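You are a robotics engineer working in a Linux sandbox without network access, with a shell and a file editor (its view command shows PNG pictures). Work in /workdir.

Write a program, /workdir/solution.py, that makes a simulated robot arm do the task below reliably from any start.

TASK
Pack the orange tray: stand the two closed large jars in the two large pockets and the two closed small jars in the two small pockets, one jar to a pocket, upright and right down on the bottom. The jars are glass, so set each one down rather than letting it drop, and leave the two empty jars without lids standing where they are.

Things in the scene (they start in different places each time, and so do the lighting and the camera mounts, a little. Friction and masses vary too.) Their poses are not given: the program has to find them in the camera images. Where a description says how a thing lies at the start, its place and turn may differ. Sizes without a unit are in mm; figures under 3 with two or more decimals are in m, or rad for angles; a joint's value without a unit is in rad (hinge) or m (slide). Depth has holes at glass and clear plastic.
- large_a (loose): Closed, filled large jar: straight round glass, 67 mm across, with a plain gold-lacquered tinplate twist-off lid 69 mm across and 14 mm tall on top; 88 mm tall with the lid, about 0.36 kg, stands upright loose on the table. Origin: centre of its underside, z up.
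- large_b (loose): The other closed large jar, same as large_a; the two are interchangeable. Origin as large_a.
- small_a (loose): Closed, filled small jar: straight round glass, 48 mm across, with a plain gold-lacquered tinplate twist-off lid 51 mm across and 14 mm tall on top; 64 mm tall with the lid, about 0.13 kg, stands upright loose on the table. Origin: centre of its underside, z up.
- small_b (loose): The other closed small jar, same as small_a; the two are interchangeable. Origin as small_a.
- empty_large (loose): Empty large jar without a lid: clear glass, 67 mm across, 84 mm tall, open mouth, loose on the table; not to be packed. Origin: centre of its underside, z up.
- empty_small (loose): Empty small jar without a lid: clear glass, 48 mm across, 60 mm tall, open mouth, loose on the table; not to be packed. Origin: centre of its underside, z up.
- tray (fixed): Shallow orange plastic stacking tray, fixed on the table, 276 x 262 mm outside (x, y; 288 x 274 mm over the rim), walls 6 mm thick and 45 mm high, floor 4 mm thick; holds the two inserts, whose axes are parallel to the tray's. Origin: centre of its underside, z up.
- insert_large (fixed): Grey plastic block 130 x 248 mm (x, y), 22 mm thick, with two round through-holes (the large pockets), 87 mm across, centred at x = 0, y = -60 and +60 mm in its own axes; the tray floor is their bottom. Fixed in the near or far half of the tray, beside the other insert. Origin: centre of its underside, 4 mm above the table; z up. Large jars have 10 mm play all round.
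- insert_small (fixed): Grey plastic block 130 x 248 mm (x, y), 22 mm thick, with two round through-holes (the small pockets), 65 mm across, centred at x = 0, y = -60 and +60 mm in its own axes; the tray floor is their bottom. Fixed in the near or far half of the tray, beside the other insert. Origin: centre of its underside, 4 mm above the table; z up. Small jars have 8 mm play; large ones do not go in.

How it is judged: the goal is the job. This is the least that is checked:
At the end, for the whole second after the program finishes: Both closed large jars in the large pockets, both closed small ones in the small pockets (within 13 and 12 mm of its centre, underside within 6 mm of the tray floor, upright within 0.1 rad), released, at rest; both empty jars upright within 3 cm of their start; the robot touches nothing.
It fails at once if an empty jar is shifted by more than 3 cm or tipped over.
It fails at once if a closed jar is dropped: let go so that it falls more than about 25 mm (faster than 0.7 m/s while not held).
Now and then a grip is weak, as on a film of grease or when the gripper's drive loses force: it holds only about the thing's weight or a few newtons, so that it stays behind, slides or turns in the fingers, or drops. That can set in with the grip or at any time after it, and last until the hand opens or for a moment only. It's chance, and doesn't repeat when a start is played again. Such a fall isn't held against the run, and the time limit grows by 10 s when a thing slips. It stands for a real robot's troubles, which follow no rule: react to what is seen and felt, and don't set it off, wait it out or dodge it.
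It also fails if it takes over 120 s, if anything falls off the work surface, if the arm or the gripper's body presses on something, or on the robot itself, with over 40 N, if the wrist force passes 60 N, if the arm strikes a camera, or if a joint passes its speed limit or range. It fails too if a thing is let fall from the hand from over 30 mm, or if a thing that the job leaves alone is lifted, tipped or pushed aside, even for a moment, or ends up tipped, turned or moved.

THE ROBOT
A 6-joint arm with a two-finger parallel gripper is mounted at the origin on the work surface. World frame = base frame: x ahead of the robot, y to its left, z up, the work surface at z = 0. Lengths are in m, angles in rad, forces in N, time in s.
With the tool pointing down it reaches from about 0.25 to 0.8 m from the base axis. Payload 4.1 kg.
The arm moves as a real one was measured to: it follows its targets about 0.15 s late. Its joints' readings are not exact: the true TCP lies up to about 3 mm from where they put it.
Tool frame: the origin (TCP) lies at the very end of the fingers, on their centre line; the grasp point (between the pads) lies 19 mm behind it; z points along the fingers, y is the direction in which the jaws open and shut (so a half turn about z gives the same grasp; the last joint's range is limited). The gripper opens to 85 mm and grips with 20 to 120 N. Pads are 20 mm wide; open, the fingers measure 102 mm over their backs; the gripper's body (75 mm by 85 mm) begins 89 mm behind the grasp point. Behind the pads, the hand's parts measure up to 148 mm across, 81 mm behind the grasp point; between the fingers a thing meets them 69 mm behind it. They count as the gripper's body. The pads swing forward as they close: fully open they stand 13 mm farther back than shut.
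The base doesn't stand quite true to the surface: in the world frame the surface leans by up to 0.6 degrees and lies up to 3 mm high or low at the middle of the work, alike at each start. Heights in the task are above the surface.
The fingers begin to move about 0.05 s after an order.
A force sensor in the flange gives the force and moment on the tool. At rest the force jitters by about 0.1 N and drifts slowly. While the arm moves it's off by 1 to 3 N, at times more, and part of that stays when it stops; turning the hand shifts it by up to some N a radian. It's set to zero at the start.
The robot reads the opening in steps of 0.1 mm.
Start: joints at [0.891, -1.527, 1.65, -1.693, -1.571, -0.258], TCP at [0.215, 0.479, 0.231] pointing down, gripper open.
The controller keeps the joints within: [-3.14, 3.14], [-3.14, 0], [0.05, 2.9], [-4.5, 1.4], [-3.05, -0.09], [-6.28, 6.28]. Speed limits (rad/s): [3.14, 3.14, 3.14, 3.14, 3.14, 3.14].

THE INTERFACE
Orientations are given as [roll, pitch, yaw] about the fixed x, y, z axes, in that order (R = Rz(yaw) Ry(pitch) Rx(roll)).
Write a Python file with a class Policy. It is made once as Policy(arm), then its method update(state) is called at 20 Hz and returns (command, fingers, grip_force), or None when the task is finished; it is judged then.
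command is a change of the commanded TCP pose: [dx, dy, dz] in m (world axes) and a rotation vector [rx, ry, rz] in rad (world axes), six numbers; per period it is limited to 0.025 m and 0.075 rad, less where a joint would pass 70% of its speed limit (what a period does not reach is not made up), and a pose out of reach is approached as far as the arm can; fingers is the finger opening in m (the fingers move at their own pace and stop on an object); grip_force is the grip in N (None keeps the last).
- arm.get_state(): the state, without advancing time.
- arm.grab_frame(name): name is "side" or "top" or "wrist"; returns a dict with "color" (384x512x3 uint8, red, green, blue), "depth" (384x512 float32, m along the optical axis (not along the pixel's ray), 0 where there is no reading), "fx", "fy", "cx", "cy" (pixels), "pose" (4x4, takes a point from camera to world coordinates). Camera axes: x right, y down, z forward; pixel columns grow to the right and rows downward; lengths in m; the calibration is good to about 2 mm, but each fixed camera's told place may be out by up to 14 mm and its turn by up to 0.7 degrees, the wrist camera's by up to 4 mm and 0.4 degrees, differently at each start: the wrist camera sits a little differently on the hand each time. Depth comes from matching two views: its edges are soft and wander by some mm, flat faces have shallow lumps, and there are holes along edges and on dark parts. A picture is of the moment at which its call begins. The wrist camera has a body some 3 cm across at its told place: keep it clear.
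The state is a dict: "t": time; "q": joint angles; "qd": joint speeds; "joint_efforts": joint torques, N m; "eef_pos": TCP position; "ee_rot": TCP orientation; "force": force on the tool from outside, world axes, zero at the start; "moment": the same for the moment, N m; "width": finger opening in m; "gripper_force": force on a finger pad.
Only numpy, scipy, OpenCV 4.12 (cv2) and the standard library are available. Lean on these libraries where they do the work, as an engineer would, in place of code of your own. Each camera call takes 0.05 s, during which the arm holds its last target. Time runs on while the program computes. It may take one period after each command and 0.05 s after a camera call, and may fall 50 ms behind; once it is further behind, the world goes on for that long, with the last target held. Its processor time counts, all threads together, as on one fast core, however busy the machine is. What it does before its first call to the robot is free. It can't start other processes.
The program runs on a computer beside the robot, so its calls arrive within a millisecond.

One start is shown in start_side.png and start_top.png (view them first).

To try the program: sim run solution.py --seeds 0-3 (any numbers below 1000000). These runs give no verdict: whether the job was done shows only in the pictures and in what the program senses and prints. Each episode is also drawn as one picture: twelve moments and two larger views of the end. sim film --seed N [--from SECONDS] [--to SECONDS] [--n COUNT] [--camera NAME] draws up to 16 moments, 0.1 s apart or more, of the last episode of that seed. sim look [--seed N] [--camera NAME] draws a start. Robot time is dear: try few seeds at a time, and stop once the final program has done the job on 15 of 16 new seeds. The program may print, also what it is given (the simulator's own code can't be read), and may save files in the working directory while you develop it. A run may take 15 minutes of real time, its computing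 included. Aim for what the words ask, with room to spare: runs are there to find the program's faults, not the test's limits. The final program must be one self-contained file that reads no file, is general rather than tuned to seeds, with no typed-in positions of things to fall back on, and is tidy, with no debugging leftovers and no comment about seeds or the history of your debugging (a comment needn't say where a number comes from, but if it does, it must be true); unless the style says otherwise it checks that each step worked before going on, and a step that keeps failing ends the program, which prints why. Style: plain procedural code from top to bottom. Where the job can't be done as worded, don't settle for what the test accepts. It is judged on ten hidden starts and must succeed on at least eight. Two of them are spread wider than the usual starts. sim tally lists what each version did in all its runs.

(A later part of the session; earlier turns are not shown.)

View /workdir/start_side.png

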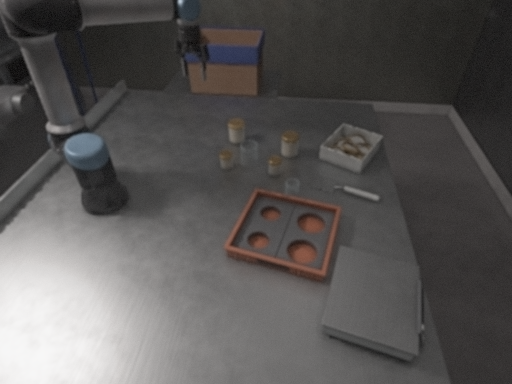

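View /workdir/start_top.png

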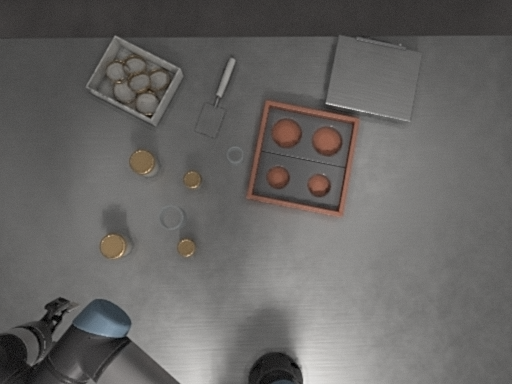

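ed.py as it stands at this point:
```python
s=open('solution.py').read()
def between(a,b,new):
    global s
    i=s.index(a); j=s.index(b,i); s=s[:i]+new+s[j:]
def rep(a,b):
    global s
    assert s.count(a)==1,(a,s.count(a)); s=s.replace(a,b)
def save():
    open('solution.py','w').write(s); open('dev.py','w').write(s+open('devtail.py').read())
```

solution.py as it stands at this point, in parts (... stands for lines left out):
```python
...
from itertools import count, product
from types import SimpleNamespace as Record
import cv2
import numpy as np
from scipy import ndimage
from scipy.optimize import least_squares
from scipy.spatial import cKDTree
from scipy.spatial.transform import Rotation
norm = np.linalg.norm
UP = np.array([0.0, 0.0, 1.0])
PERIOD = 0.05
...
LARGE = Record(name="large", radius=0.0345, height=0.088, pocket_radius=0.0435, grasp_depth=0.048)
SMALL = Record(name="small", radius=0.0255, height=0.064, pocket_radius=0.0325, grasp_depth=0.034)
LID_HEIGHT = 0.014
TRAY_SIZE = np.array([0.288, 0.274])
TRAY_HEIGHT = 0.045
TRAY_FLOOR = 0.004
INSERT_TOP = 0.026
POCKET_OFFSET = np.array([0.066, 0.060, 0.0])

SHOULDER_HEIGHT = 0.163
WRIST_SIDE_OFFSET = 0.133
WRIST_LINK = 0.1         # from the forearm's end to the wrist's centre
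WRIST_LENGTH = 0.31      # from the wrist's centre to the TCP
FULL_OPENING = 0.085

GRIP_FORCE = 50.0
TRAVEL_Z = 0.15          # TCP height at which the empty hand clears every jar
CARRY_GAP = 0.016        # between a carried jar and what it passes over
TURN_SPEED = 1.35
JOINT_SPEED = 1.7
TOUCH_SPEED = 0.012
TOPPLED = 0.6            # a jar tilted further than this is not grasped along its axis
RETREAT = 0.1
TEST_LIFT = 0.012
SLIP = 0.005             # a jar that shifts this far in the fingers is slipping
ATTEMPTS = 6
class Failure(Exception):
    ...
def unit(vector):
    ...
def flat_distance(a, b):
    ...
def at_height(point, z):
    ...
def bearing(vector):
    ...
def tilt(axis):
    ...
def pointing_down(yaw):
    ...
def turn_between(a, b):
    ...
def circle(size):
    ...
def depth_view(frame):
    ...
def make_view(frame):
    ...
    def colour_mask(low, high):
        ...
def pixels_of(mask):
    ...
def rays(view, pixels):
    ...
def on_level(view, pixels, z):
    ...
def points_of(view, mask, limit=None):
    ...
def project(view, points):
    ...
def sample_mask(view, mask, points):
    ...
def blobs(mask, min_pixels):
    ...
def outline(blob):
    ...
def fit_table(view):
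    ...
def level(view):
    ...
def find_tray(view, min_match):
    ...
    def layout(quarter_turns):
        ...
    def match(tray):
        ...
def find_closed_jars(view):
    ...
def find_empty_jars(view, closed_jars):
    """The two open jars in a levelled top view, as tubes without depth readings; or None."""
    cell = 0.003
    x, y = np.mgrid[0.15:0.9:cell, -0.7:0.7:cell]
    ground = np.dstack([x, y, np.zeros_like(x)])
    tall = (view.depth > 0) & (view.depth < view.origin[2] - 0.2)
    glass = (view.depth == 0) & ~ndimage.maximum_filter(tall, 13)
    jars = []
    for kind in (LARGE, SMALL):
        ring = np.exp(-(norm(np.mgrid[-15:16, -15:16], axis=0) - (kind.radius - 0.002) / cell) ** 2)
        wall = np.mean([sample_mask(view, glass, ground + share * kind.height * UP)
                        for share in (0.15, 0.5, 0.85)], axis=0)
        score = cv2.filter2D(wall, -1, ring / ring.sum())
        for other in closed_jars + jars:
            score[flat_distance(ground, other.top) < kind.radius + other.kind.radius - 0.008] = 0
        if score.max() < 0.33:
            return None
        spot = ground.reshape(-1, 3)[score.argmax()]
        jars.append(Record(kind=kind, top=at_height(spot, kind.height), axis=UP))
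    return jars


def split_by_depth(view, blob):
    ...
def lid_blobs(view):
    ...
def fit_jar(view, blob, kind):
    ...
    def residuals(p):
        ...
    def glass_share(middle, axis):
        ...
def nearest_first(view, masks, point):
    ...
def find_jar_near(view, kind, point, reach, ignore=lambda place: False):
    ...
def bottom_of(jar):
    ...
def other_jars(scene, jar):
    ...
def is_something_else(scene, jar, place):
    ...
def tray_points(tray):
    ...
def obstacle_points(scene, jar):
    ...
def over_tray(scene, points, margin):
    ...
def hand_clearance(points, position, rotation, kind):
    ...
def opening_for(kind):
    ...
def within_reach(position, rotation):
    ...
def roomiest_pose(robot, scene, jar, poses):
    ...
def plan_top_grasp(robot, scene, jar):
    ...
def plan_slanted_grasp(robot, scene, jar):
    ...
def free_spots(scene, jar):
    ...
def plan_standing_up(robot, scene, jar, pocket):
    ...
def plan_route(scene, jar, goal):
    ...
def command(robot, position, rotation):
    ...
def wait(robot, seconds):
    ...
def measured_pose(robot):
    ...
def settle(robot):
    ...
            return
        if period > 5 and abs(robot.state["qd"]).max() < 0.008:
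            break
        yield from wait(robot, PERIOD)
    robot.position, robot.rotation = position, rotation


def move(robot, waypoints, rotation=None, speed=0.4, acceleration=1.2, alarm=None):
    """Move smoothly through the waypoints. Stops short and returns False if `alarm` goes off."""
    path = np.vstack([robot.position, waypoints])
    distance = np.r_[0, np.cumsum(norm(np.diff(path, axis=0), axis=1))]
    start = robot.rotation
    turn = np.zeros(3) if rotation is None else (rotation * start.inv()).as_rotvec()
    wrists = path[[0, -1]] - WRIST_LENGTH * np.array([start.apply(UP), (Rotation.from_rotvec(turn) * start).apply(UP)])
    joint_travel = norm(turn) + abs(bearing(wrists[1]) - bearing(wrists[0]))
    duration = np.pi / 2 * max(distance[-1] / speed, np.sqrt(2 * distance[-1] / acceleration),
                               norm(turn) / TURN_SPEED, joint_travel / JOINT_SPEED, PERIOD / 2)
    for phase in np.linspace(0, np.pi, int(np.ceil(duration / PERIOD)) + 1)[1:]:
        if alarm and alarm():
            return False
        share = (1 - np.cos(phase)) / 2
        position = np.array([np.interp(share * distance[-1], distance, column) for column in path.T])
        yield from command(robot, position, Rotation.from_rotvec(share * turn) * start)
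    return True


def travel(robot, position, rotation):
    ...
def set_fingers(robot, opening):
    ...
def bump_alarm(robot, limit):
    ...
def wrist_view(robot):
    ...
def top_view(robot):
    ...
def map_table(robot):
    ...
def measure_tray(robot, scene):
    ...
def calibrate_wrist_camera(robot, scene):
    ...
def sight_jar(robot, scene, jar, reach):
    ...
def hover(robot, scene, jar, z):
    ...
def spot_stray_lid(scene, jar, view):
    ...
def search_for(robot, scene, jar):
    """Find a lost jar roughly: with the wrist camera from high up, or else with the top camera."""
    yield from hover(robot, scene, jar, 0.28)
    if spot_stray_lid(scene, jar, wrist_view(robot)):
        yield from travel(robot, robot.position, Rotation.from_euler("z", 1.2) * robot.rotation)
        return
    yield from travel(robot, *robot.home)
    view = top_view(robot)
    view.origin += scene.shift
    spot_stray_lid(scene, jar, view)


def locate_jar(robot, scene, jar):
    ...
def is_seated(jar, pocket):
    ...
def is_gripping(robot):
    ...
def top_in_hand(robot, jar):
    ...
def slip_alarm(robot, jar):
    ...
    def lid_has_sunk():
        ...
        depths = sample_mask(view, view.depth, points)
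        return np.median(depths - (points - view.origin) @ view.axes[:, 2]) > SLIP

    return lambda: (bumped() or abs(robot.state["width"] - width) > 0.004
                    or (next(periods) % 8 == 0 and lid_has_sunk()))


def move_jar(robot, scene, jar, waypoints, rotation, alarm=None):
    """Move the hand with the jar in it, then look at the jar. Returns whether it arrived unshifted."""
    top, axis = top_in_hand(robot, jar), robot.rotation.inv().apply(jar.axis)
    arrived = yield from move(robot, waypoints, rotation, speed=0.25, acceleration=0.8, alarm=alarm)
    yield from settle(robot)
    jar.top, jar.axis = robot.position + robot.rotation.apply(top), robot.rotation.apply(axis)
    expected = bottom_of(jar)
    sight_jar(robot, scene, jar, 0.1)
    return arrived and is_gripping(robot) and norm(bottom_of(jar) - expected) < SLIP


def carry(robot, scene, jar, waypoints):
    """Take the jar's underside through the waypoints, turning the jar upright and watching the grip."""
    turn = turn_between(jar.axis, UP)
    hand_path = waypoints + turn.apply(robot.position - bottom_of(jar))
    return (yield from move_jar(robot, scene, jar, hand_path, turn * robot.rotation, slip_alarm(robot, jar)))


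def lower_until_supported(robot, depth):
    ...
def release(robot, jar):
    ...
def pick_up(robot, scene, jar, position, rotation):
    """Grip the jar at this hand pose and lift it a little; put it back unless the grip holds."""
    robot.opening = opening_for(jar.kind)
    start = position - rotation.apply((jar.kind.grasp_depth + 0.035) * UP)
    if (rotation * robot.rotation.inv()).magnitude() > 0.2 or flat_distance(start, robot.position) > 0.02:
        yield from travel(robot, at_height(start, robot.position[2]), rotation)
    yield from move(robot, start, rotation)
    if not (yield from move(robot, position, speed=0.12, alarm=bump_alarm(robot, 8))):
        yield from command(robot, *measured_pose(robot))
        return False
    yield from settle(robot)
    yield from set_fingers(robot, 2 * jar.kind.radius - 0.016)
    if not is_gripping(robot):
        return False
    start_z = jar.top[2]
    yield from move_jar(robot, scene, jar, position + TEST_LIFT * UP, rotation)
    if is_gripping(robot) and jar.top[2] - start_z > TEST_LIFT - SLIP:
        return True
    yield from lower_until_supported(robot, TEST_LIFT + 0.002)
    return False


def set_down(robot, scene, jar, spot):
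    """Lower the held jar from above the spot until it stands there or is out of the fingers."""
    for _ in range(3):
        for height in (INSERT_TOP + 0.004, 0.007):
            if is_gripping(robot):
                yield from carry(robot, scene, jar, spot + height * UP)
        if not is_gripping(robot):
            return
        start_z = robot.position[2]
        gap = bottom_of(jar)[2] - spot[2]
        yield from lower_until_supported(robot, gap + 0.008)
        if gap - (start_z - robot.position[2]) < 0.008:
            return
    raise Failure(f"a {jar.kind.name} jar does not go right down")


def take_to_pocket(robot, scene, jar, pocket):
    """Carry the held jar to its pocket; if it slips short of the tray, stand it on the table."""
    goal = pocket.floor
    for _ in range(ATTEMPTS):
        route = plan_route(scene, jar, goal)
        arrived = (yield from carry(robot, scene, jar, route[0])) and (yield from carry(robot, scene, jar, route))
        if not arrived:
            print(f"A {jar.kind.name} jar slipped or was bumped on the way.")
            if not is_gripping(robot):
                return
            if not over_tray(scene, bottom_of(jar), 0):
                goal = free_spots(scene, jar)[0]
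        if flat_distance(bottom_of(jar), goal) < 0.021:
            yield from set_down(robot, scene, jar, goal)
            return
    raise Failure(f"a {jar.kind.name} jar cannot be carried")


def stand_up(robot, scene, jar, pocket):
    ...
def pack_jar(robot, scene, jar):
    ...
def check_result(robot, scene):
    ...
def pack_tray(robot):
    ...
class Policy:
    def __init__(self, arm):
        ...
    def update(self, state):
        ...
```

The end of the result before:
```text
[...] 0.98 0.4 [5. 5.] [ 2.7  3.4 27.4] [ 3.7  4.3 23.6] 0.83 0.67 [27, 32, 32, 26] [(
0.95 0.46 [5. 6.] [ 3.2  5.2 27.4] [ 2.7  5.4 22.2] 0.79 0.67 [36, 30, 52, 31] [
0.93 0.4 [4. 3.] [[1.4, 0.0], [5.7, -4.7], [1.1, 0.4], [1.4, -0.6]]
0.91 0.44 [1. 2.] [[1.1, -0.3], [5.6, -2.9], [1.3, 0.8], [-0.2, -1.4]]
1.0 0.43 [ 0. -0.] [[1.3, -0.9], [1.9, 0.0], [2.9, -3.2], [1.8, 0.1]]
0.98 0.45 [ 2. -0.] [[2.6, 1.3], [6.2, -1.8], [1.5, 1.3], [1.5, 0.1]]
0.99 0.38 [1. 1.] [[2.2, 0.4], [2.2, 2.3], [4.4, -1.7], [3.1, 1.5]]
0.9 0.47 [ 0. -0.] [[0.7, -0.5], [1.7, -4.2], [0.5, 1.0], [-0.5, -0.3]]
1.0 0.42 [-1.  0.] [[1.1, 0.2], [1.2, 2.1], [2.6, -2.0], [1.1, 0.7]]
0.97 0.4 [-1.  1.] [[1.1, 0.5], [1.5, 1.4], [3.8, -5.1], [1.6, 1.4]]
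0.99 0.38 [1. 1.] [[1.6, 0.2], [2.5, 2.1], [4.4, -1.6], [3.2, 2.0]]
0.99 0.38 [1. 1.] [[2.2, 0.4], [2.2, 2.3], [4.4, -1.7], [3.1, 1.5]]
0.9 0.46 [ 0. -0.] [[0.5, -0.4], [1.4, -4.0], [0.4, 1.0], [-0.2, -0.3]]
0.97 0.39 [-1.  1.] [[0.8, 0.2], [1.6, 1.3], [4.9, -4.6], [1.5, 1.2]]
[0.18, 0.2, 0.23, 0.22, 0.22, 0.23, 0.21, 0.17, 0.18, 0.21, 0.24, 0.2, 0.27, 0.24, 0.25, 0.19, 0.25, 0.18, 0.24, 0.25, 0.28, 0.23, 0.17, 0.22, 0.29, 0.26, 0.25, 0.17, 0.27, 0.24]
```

```bash
cd /workdir; python3 - <<'E'
from ed import *
rep('score.max() < 0.33','score.max() < 0.36')
rep('GRIP_FORCE = 50.0','GRIP_FORCE = 40.0')
rep('''def move(robot''','''def halt(robot):
    """Pull the target back towards where the lagging arm is now."""
    lead = robot.position - robot.state["eef_pos"]
    yield from command(robot, robot.position - lead * 0.02 / max(norm(lead), 0.02), robot.rotation)


def move(robot''')
rep('''        if alarm and alarm():
''','''        if alarm and alarm():
            yield from halt(robot)
''')
rep('''        yield from command(robot, *measured_pose(robot))
''','')
between('    start = robot.rotation\n    turn = np.zeros','    joint_travel','''    start = robot.rotation
    end = start if rotation is None else rotation
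    turn = (end * start.inv()).as_rotvec()
    wrists = path[[0, -1]] - WRIST_LENGTH * np.array([start.apply(UP), end.apply(UP)])
''')
rep('waypoints, rotation, alarm=None):\n    """Move the hand with','waypoints, rotation, speed=CARRY_SPEED, alarm=None):\n    """Move the hand with')
rep('rotation, speed=0.25, acceleration=0.8','rotation, speed, acceleration=0.8')
rep('def carry(robot, scene, jar, waypoints):','def carry(robot, scene, jar, waypoints, speed=CARRY_SPEED):')
rep('''    return (yield from move_jar(robot, scene, jar, hand_path, turn * robot.rotation, slip_alarm(robot, jar)))''','''    alarm = slip_alarm(robot, jar)
    return (yield from move_jar(robot, scene, jar, hand_path, turn * robot.rotation, speed, alarm))''')
rep('for height in (INSERT_TOP + 0.004, 0.007):','for height, speed in ((INSERT_TOP + 0.004, 0.1), (0.007, 0.04)):')
rep('spot + height * UP)','spot + height * UP, speed)')
rep('TURN_SPEED = 1.35','CARRY_SPEED = 0.25\nTURN_SPEED = 1.35')
rep('''        arrived = (yield from carry(robot, scene, jar, route[0])) and (yield from carry(robot, scene, jar, route))
''','''        lifted = yield from carry(robot, scene, jar, route[0])
        arrived = lifted and (yield from carry(robot, scene, jar, route))
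''')
rep('''        yield from travel(robot, robot.position, Rotation.from_euler("z", 1.2)''','''        # Turn the hand, so that the next close look is from another side.
        yield from travel(robot, robot.position, Rotation.from_euler("z", 1.2)''')
save()
E
sed -n 1,50p solution.py; sed -n '/- handling jars/,$p' solution.py; awk 'length>112' solution.py; wc -l solution.py; sim run solution.py --seeds 200-203
```

```text
"""Pack the four closed jars into the pockets of the orange tray.

The top camera maps the table. The wrist camera measures the pockets and each jar: before
the grasp, in the hand and after release. Jars are set down by feel. Functions that take
robot time are generators which yield one command per control period. Units: m, rad, N, s.
"""
from itertools import count, product
from types import SimpleNamespace as Record

import cv2
import numpy as np
from scipy import ndimage
from scipy.optimize import least_squares
from scipy.spatial import cKDTree
from scipy.spatial.transform import Rotation

norm = np.linalg.norm
UP = np.array([0.0, 0.0, 1.0])
PERIOD = 0.05

# radius is the lid's; grasp_depth is how far the TCP goes below the top of the lid.
LARGE = Record(name="large", radius=0.0345, height=0.088, pocket_radius=0.0435, grasp_depth=0.048)
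SMALL = Record(name="small", radius=0.0255, height=0.064, pocket_radius=0.0325, grasp_depth=0.034)
LID_HEIGHT = 0.014
TRAY_SIZE = np.array([0.288, 0.274])
TRAY_HEIGHT = 0.045
TRAY_FLOOR = 0.004
INSERT_TOP = 0.026
POCKET_OFFSET = np.array([0.066, 0.060, 0.0])

SHOULDER_HEIGHT = 0.163
WRIST_SIDE_OFFSET = 0.133
WRIST_LINK = 0.1         # from the forearm's end to the wrist's centre
WRIST_LENGTH = 0.31      # from the wrist's centre to the TCP
FULL_OPENING = 0.085

GRIP_FORCE = 40.0
TRAVEL_Z = 0.15          # TCP height at which the empty hand clears every jar
CARRY_GAP = 0.016        # between a carried jar and what it passes over
CARRY_SPEED = 0.25
TURN_SPEED = 1.35
JOINT_SPEED = 1.7
TOUCH_SPEED = 0.012
TOPPLED = 0.6            # a jar tilted further than this is not grasped along its axis
RETREAT = 0.1
TEST_LIFT = 0.012
SLIP = 0.005             # a jar that shifts this far in the fingers is slipping
ATTEMPTS = 6


# ---------------------------------------------------------------- handling jars

def is_gripping(robot):
    """Whether something keeps the fingers from closing as far as they were told to."""
    return robot.state["width"] > robot.opening + 0.003


def top_in_hand(robot, jar):
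    return robot.rotation.inv().apply(jar.top - robot.position)


def slip_alarm(robot, jar):
    """An alarm for a bump, a changing grip, or the lid sinking in the wrist camera's depth picture."""
    bumped = bump_alarm(robot, 12)
    width = robot.state["width"]
    lid_turn = robot.rotation.inv() * turn_between(UP, jar.axis)
    lid = top_in_hand(robot, jar) + lid_turn.apply(0.4 * jar.kind.radius * circle(16))
    periods = count(1)

    def lid_has_sunk():
        position, rotation = measured_pose(robot)
        view = depth_view(robot.arm.grab_frame("wrist"))
        points = position + rotation.apply(lid)
        depths = sample_mask(view, view.depth, points)
        return np.median(depths - (points - view.origin) @ view.axes[:, 2]) > SLIP

    return lambda: (bumped() or abs(robot.state["width"] - width) > 0.004
                    or (next(periods) % 8 == 0 and lid_has_sunk()))


def move_jar(robot, scene, jar, waypoints, rotation, speed=CARRY_SPEED, alarm=None):
    """Move the hand with the jar in it, then look at the jar. Returns whether it arrived unshifted."""
    top, axis = top_in_hand(robot, jar), robot.rotation.inv().apply(jar.axis)
    arrived = yield from move(robot, waypoints, rotation, speed, acceleration=0.8, alarm=alarm)
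    yield from settle(robot)
    jar.top, jar.axis = robot.position + robot.rotation.apply(top), robot.rotation.apply(axis)
    expected = bottom_of(jar)
    sight_jar(robot, scene, jar, 0.1)
    return arrived and is_gripping(robot) and norm(bottom_of(jar) - expected) < SLIP


def carry(robot, scene, jar, waypoints, speed=CARRY_SPEED):
    """Take the jar's underside through the waypoints, turning the jar upright and watching the grip."""
    turn = turn_between(jar.axis, UP)
    hand_path = waypoints + turn.apply(robot.position - bottom_of(jar))
    alarm = slip_alarm(robot, jar)
    return (yield from move_jar(robot, scene, jar, hand_path, turn * robot.rotation, speed, alarm))


def lower_until_supported(robot, depth):
    """Sink by at most `depth` until something carries the jar. Returns whether it does."""
    hanging = robot.state["force"][2]
    step = TOUCH_SPEED * PERIOD
    for _ in range(int(depth / step)):
        yield from command(robot, robot.position - step * UP, robot.rotation)
        if robot.state["force"][2] - hanging > 3.5:
            yield from command(robot, robot.position + 2 * step * UP, robot.rotation)
            return True
        if not is_gripping(robot):
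            break
    return False


def release(robot, jar):
    """Let go and back away along the hand's axis."""
    if is_gripping(robot):
        yield from set_fingers(robot, opening_for(jar.kind))
    yield from move(robot, robot.position - robot.rotation.apply(RETREAT * UP), speed=0.25)
    robot.opening = FULL_OPENING
    yield from settle(robot)


def pick_up(robot, scene, jar, position, rotation):
    """Grip the jar at this hand pose and lift it a little; put it back unless the grip holds."""
    robot.opening = opening_for(jar.kind)
    start = position - rotation.apply((jar.kind.grasp_depth + 0.035) * UP)
    if (rotation * robot.rotation.inv()).magnitude() > 0.2 or flat_distance(start, robot.position) > 0.02:
        yield from travel(robot, at_height(start, robot.position[2]), rotation)
    yield from move(robot, start, rotation)
    if not (yield from move(robot, position, speed=0.12, alarm=bump_alarm(robot, 8))):
        return False
    yield from settle(robot)
    yield from set_fingers(robot, 2 * jar.kind.radius - 0.016)
    if not is_gripping(robot):
        return False
    start_z = jar.top[2]
    yield from move_jar(robot, scene, jar, position + TEST_LIFT * UP, rotation)
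    if is_gripping(robot) and jar.top[2] - start_z > TEST_LIFT - SLIP:
        return True
    yield from lower_until_supported(robot, TEST_LIFT + 0.002)
    return False


def set_down(robot, scene, jar, spot):
    """Lower the held jar from above the spot until it stands there or is out of the fingers."""
    for _ in range(3):
        for height, speed in ((INSERT_TOP + 0.004, 0.1), (0.007, 0.04)):
            if is_gripping(robot):
                yield from carry(robot, scene, jar, spot + height * UP, speed)
        if not is_gripping(robot):
            return
        start_z = robot.position[2]
        gap = bottom_of(jar)[2] - spot[2]
        yield from lower_until_supported(robot, gap + 0.008)
        if gap - (start_z - robot.position[2]) < 0.008:
            return
    raise Failure(f"a {jar.kind.name} jar does not go right down")


def take_to_pocket(robot, scene, jar, pocket):
    """Carry the held jar to its pocket; if it slips short of the tray, stand it on the table."""
    goal = pocket.floor
    for _ in range(ATTEMPTS):
        route = plan_route(scene, jar, goal)
        lifted = yield from carry(robot, scene, jar, route[0])
        arrived = lifted and (yield from carry(robot, scene, jar, route))
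        if not arrived:
            print(f"A {jar.kind.name} jar slipped or was bumped on the way.")
            if not is_gripping(robot):
                return
            if not over_tray(scene, bottom_of(jar), 0):
                goal = free_spots(scene, jar)[0]
        if flat_distance(bottom_of(jar), goal) < 0.021:
            yield from set_down(robot, scene, jar, goal)
            return
    raise Failure(f"a {jar.kind.name} jar cannot be carried")


def stand_up(robot, scene, jar, pocket):
    """Lift the held, toppled jar clear of the others, turn it upright and set it down."""
    spot, position, rotation = plan_standing_up(robot, scene, jar, pocket)
    z = LARGE.height + jar.kind.height + CARRY_GAP
    for pose in ((at_height(robot.position, z), robot.rotation), (at_height(position, z), rotation)):
        yield from move_jar(robot, scene, jar, *pose, alarm=lambda: not is_gripping(robot))
        if not is_gripping(robot):
            return
    yield from set_down(robot, scene, jar, spot)


# ---------------------------------------------------------------- the job

def pack_jar(robot, scene, jar):
    origin = jar.top
    for _ in range(ATTEMPTS):
        yield from locate_jar(robot, scene, jar)
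        free = [pocket for pocket in scene.tray.pockets if pocket.kind is jar.kind
                and not any(is_seated(other, pocket) for other in other_jars(scene, jar))]
        if any(is_seated(jar, pocket) for pocket in free):
            return
        # The far pocket goes first, so that later jars need not pass this one.
        pocket = max(free, key=lambda pocket: flat_distance(pocket.floor, origin))
        top_grasp = plan_top_grasp(robot, scene, jar)
        grasp = top_grasp or plan_slanted_grasp(robot, scene, jar)
        if not grasp:
            raise Failure(f"there is no room to grasp a {jar.kind.name} jar")
        if not (yield from pick_up(robot, scene, jar, *grasp)):
            print(f"The grip on a {jar.kind.name} jar did not hold.")
        elif top_grasp:
            yield from take_to_pocket(robot, scene, jar, pocket)
        else:
            yield from stand_up(robot, scene, jar, pocket)
        yield from release(robot, jar)
        if sight_jar(robot, scene, jar, 0.1) and any(is_seated(jar, pocket) for pocket in free):
            return
        print(f"A {jar.kind.name} jar is not in a pocket yet; trying again.")
    raise Failure(f"a {jar.kind.name} jar is not in a pocket after {ATTEMPTS} tries")


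def check_result(robot, scene):
    """Move the arm aside and confirm with the top camera that all six jars are where they belong."""
    yield from travel(robot, *robot.home)
    for _ in range(ATTEMPTS):
        view = top_view(robot)
        jars = find_closed_jars(view)
        empties = jars and find_empty_jars(view, jars)
        if empties and all(any(seen.kind is jar.kind and flat_distance(seen.top + scene.shift, jar.top) < 0.012
                               for seen in jars + empties) for jar in scene.jars + scene.empties):
            return
    raise Failure("the top camera does not confirm where the jars stand")


def pack_tray(robot):
    scene = yield from map_table(robot)
    yield from calibrate_wrist_camera(robot, scene)
    yield from measure_tray(robot, scene)
    for jar in sorted(scene.jars, key=lambda jar: flat_distance(jar.top, scene.tray.centre)):
        yield from pack_jar(robot, scene, jar)
    yield from check_result(robot, scene)
    print("All four closed jars stand in their pockets; the empty jars are where they were.")


class Policy:
    def __init__(self, arm):
        self.robot = Record(arm=arm, state=arm.get_state(), opening=FULL_OPENING, camera_error=np.zeros(3))
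        self.robot.home = self.robot.position, self.robot.rotation = measured_pose(self.robot)
        self.commands = pack_tray(self.robot)

    def update(self, state):
        self.robot.state = state
        try:
            return next(self.commands, None)
        except Failure as reason:
            print(f"Stopped: {reason}.")
            return None
913 solution.py
seed 200: ran (64.94 s, 0.19 s of it while the program computed)
  peaks (forces smoothed over 0.04 s; joint_speed as a share of its limit): {'wrist_N': 11.46, 'joint_speed': 0.42}
  printed:
    All four closed jars stand in their pockets; the empty jars are where they were.
seed 201: ran (57.39 s, 0.19 s of it while the program computed)
  peaks (forces smoothed over 0.04 s; joint_speed as a share of its limit): {'wrist_N': 16.85, 'joint_speed': 0.48}
  printed:
    All four closed jars stand in their pockets; the empty jars are where they were.
seed 202: ran (81.42 s, 0.22 s of it while the program computed)
  peaks (forces smoothed over 0.04 s; joint_speed as a share of its limit): {'wrist_N': 11.44, 'joint_speed': 0.42}
  printed:
    The grip on a small jar did not hold.
    A small jar is not in a pocket yet; trying again.
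    A large jar slipped or was bumped on the way.
    A large jar is not in a pocket yet; trying again.
    All four closed jars stand in their pockets; the empty jars are where they were.
seed 203: ran (61.53 s, 0.18 s of it while the program computed)
  peaks (forces smoothed over 0.04 s; joint_speed as a share of its limit): {'wrist_N': 18.25, 'joint_speed': 0.42}
  printed:
    All four closed jars stand in their pockets; the empty jars are where they were.
seed 200 drawn, picture: /workdir/pics/film_60_200.png
seed 201 drawn, picture: /workdir/pics/film_60_201.png
seed 202 drawn, picture: /workdir/pics/film_60_202.png
seed 203 drawn, picture: /workdir/pics/film_60_203.png
4 run
```

View /workdir/pics/film_60_202.png

```bash
cd /workdir; sim run solution.py --seeds 204-209
```

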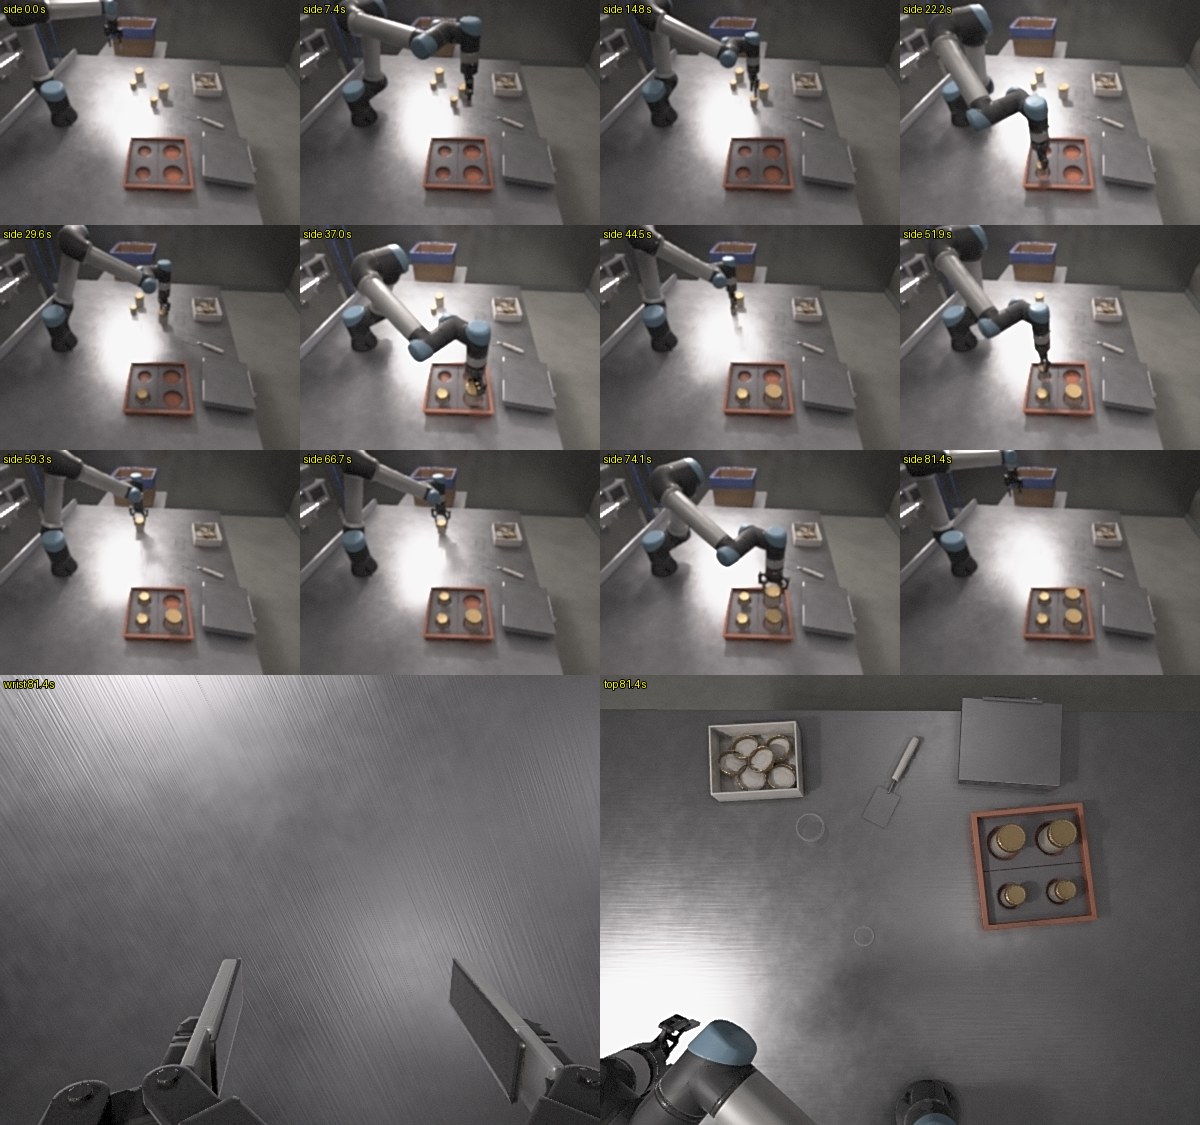

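```text
seed 204: ran (59.97 s, 0.22 s of it while the program computed)
  peaks (forces smoothed over 0.04 s; joint_speed as a share of its limit): {'wrist_N': 15.52, 'joint_speed': 0.42}
  printed:
    All four closed jars stand in their pockets; the empty jars are where they were.
seed 205: ran (60.38 s, 0.17 s of it while the program computed)
  peaks (forces smoothed over 0.04 s; joint_speed as a share of its limit): {'wrist_N': 16.08, 'joint_speed': 0.42}
  printed:
    All four closed jars stand in their pockets; the empty jars are where they were.
seed 206: ran (65.7 s, 0.15 s of it while the program computed)
  peaks (forces smoothed over 0.04 s; joint_speed as a share of its limit): {'wrist_N': 17.75, 'joint_speed': 0.42}
  printed:
    The grip on a small jar did not hold.
    A small jar is not in a pocket yet; trying again.
    All four closed jars stand in their pockets; the empty jars are where they were.
seed 207: ran (67.1 s, 0.15 s of it while the program computed)
  peaks (forces smoothed over 0.04 s; joint_speed as a share of its limit): {'wrist_N': 18.93, 'joint_speed': 0.42}
  printed:
    The grip on a large jar did not hold.
    A large jar is not in a pocket yet; trying again.
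    All four closed jars stand in their pockets; the empty jars are where they were.
seed 208: ran (61.03 s, 0.17 s of it while the program computed)
  peaks (forces smoothed over 0.04 s; joint_speed as a share of its limit): {'wrist_N': 18.82, 'joint_speed': 0.43}
  printed:
    All four closed jars stand in their pockets; the empty jars are where they were.
seed 209: ran (75.65 s, 0.2 s of it while the program computed)
  peaks (forces smoothed over 0.04 s; joint_speed as a share of its limit): {'wrist_N': 18.48, 'joint_speed': 0.42}
  printed:
    A large jar slipped or was bumped on the way.
    A large jar is not in a pocket yet; trying again.
    All four closed jars stand in their pockets; the empty jars are where they were.
seed 204 drawn, picture: /workdir/pics/film_66_204.png
seed 205 drawn, picture: /workdir/pics/film_66_205.png
seed 206 drawn, picture: /workdir/pics/film_66_206.png
seed 207 drawn, picture: /workdir/pics/film_66_207.png
seed 208 drawn, picture: /workdir/pics/film_66_208.png
seed 209 drawn, picture: /workdir/pics/film_66_209.png
6 run
```

```bash
cd /workdir; sim run solution.py --seeds 210-215; python3 -c "
import cv2,glob,numpy as np
t=[cv2.resize(cv2.imread(glob.glob(f'pics/film_*_{s}.png')[0])[675:,600:],(520,390)) for s in range(200,216)]
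cv2.imwrite('m.png',np.vstack([np.hstack(t[i:i+4]) for i in range(0,16,4)]))"; sim film --seed 202 --from 60.5 --to 65 --n 12 --camera wrist
```

View /workdir/m.png

```text
seed 210: ran (65.33 s, 0.17 s of it while the program computed)
  peaks (forces smoothed over 0.04 s; joint_speed as a share of its limit): {'wrist_N': 16.83, 'joint_speed': 0.52}
  printed:
    All four closed jars stand in their pockets; the empty jars are where they were.
seed 211: ran (69.99 s, 0.19 s of it while the program computed)
  peaks (forces smoothed over 0.04 s; joint_speed as a share of its limit): {'wrist_N': 13.24, 'joint_speed': 0.42}
  printed:
    All four closed jars stand in their pockets; the empty jars are where they were.
seed 212: ran (63.08 s, 0.18 s of it while the program computed)
  peaks (forces smoothed over 0.04 s; joint_speed as a share of its limit): {'wrist_N': 13.17, 'joint_speed': 0.42}
  printed:
    All four closed jars stand in their pockets; the empty jars are where they were.
seed 213: ran (69.13 s, 0.17 s of it while the program computed)
  peaks (forces smoothed over 0.04 s; joint_speed as a share of its limit): {'wrist_N': 20.01, 'joint_speed': 0.42}
  printed:
    A large jar slipped or was bumped on the way.
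    A large jar is not in a pocket yet; trying again.
    All four closed jars stand in their pockets; the empty jars are where they were.
seed 214: ran (65.26 s, 0.16 s of it while the program computed)
  peaks (forces smoothed over 0.04 s; joint_speed as a share of its limit): {'wrist_N': 20.16, 'joint_speed': 0.42}
  printed:
    All four closed jars stand in their pockets; the empty jars are where they were.
seed 215: ran (63.58 s, 0.28 s of it while the program computed)
  peaks (forces smoothed over 0.04 s; joint_speed as a share of its limit): {'wrist_N': 15.08, 'joint_speed': 0.42}
  printed:
    A large jar slipped or was bumped on the way.
    All four closed jars stand in their pockets; the empty jars are where they were.
seed 210 drawn, picture: /workdir/pics/film_72_210.png
seed 211 drawn, picture: /workdir/pics/film_72_211.png
seed 212 drawn, picture: /workdir/pics/film_72_212.png
seed 213 drawn, picture: /workdir/pics/film_72_213.png
seed 214 drawn, picture: /workdir/pics/film_72_214.png
seed 215 drawn, picture: /workdir/pics/film_72_215.png
6 run
picture: /workdir/pics/part_1_202.png
```

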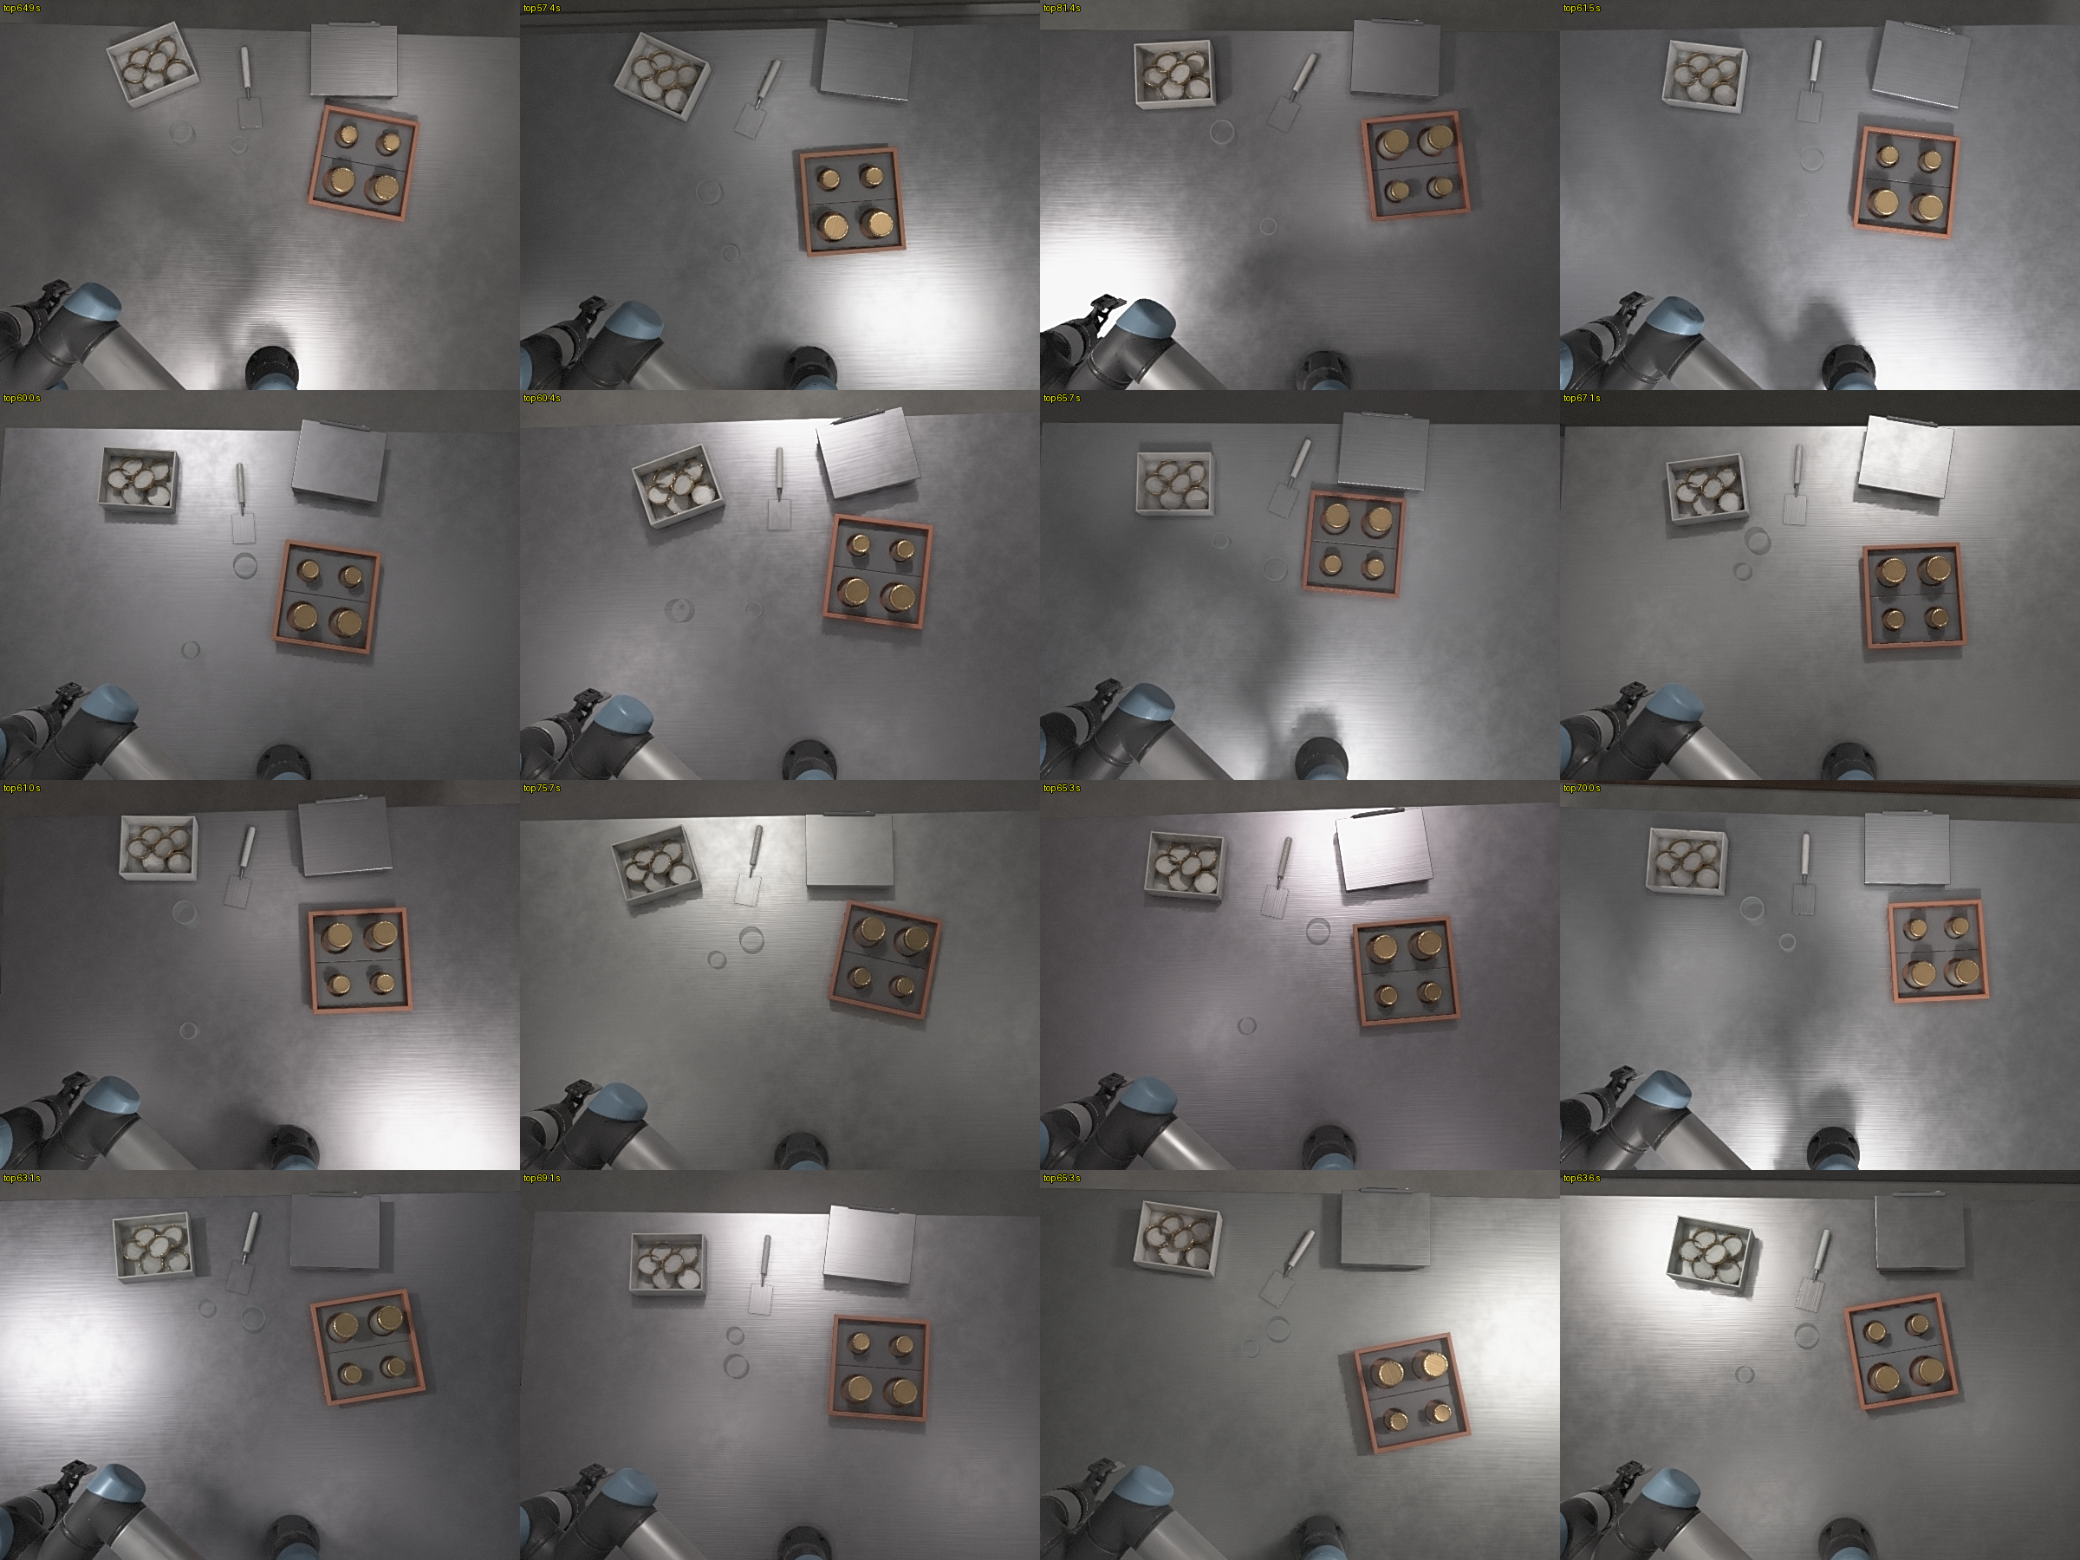

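View /workdir/pics/part_1_202.png

```bash
cd /workdir; sim tally | tail -25; rm -rf data __pycache__ dev*.py part?.py probe?.py t?.py ed.py fr.py stage.py viz.py lg m.png; ls; grep -nE "open\(|seed|pickle" solution.py
```

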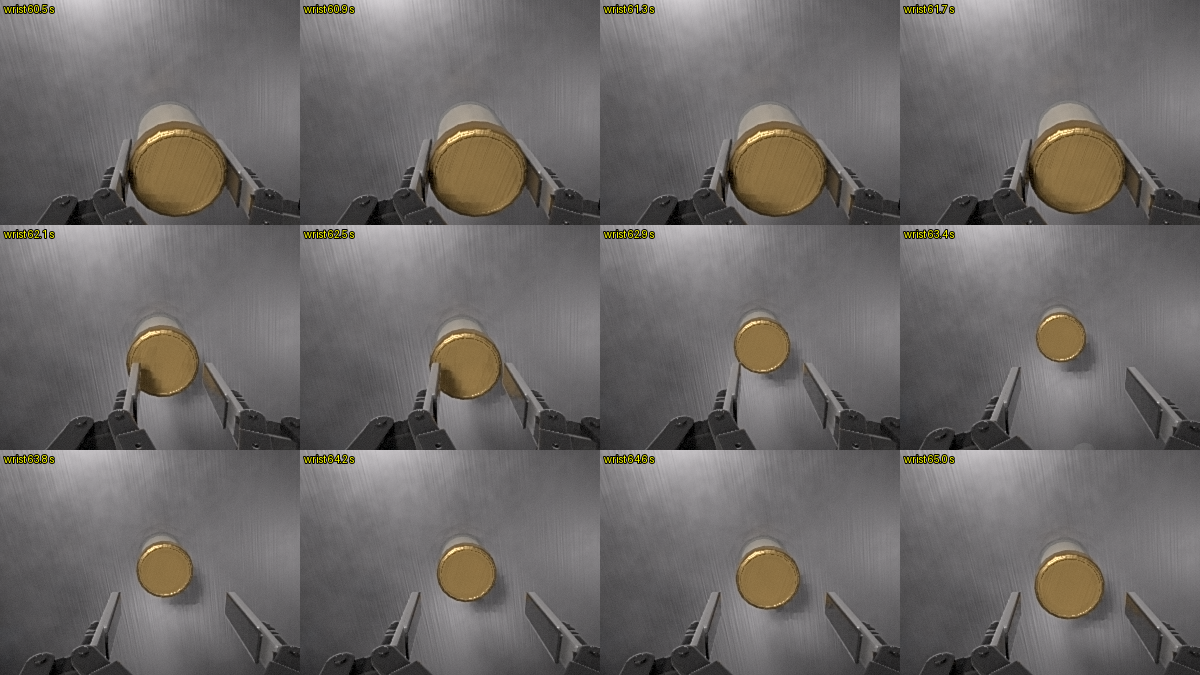

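```text
versions 1-1: 3 runs
version 2, probe1.py: 1 runs, on seeds 3; peak wrist force 13 N, highest fall 0 mm, largest shift of a thing to be left alone 0 mm
version 3, dev.py: 2 runs, on seeds 1-2; peak wrist force 23 N, highest fall 2 mm, largest shift of a thing to be left alone 0 mm
version 4, dev.py: 6 runs, on seeds 1-6; peak wrist force 24 N, highest fall 0 mm, largest shift of a thing to be left alone 0 mm
version 5, dev.py: 2 runs, on seeds 4,6; peak wrist force 25 N, highest fall 0 mm, largest shift of a thing to be left alone 0 mm
version 6, dev_e.py: 2 runs, on seeds 7-8; peak wrist force 19 N, highest fall 2 mm, largest shift of a thing to be left alone 0 mm
version 7, dev_l.py: 2 runs, on seeds 9-10; peak wrist force 19 N, highest fall 4 mm, largest shift of a thing to be left alone 0 mm
version 8, dev_e.py: 2 runs, on seeds 7,11; peak wrist force 14 N, highest fall 2 mm, largest shift of a thing to be left alone 0 mm
version 9, dev_l.py: 2 runs, on seeds 10,12; peak wrist force 16 N, highest fall 3 mm, largest shift of a thing to be left alone 0 mm
version 10, dev_e.py: 3 runs, on seeds 7,11,13; peak wrist force 22 N, highest fall 5 mm, largest shift of a thing to be left alone 0 mm
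version 11, dev_l.py: 1 runs, on seeds 14; peak wrist force 21 N, highest fall 1 mm, largest shift of a thing to be left alone 0 mm
version 12, probe2.py: 30 runs, on seeds 100-129; peak wrist force 0 N, highest fall 0 mm, largest shift of a thing to be left alone 0 mm
version 13, solution.py as it stands: 16 runs, on seeds 200-215; peak wrist force 20 N, highest fall 9 mm, largest shift of a thing to be left alone 0 mm
pics
solution.py
start_side.png
start_top.png
```

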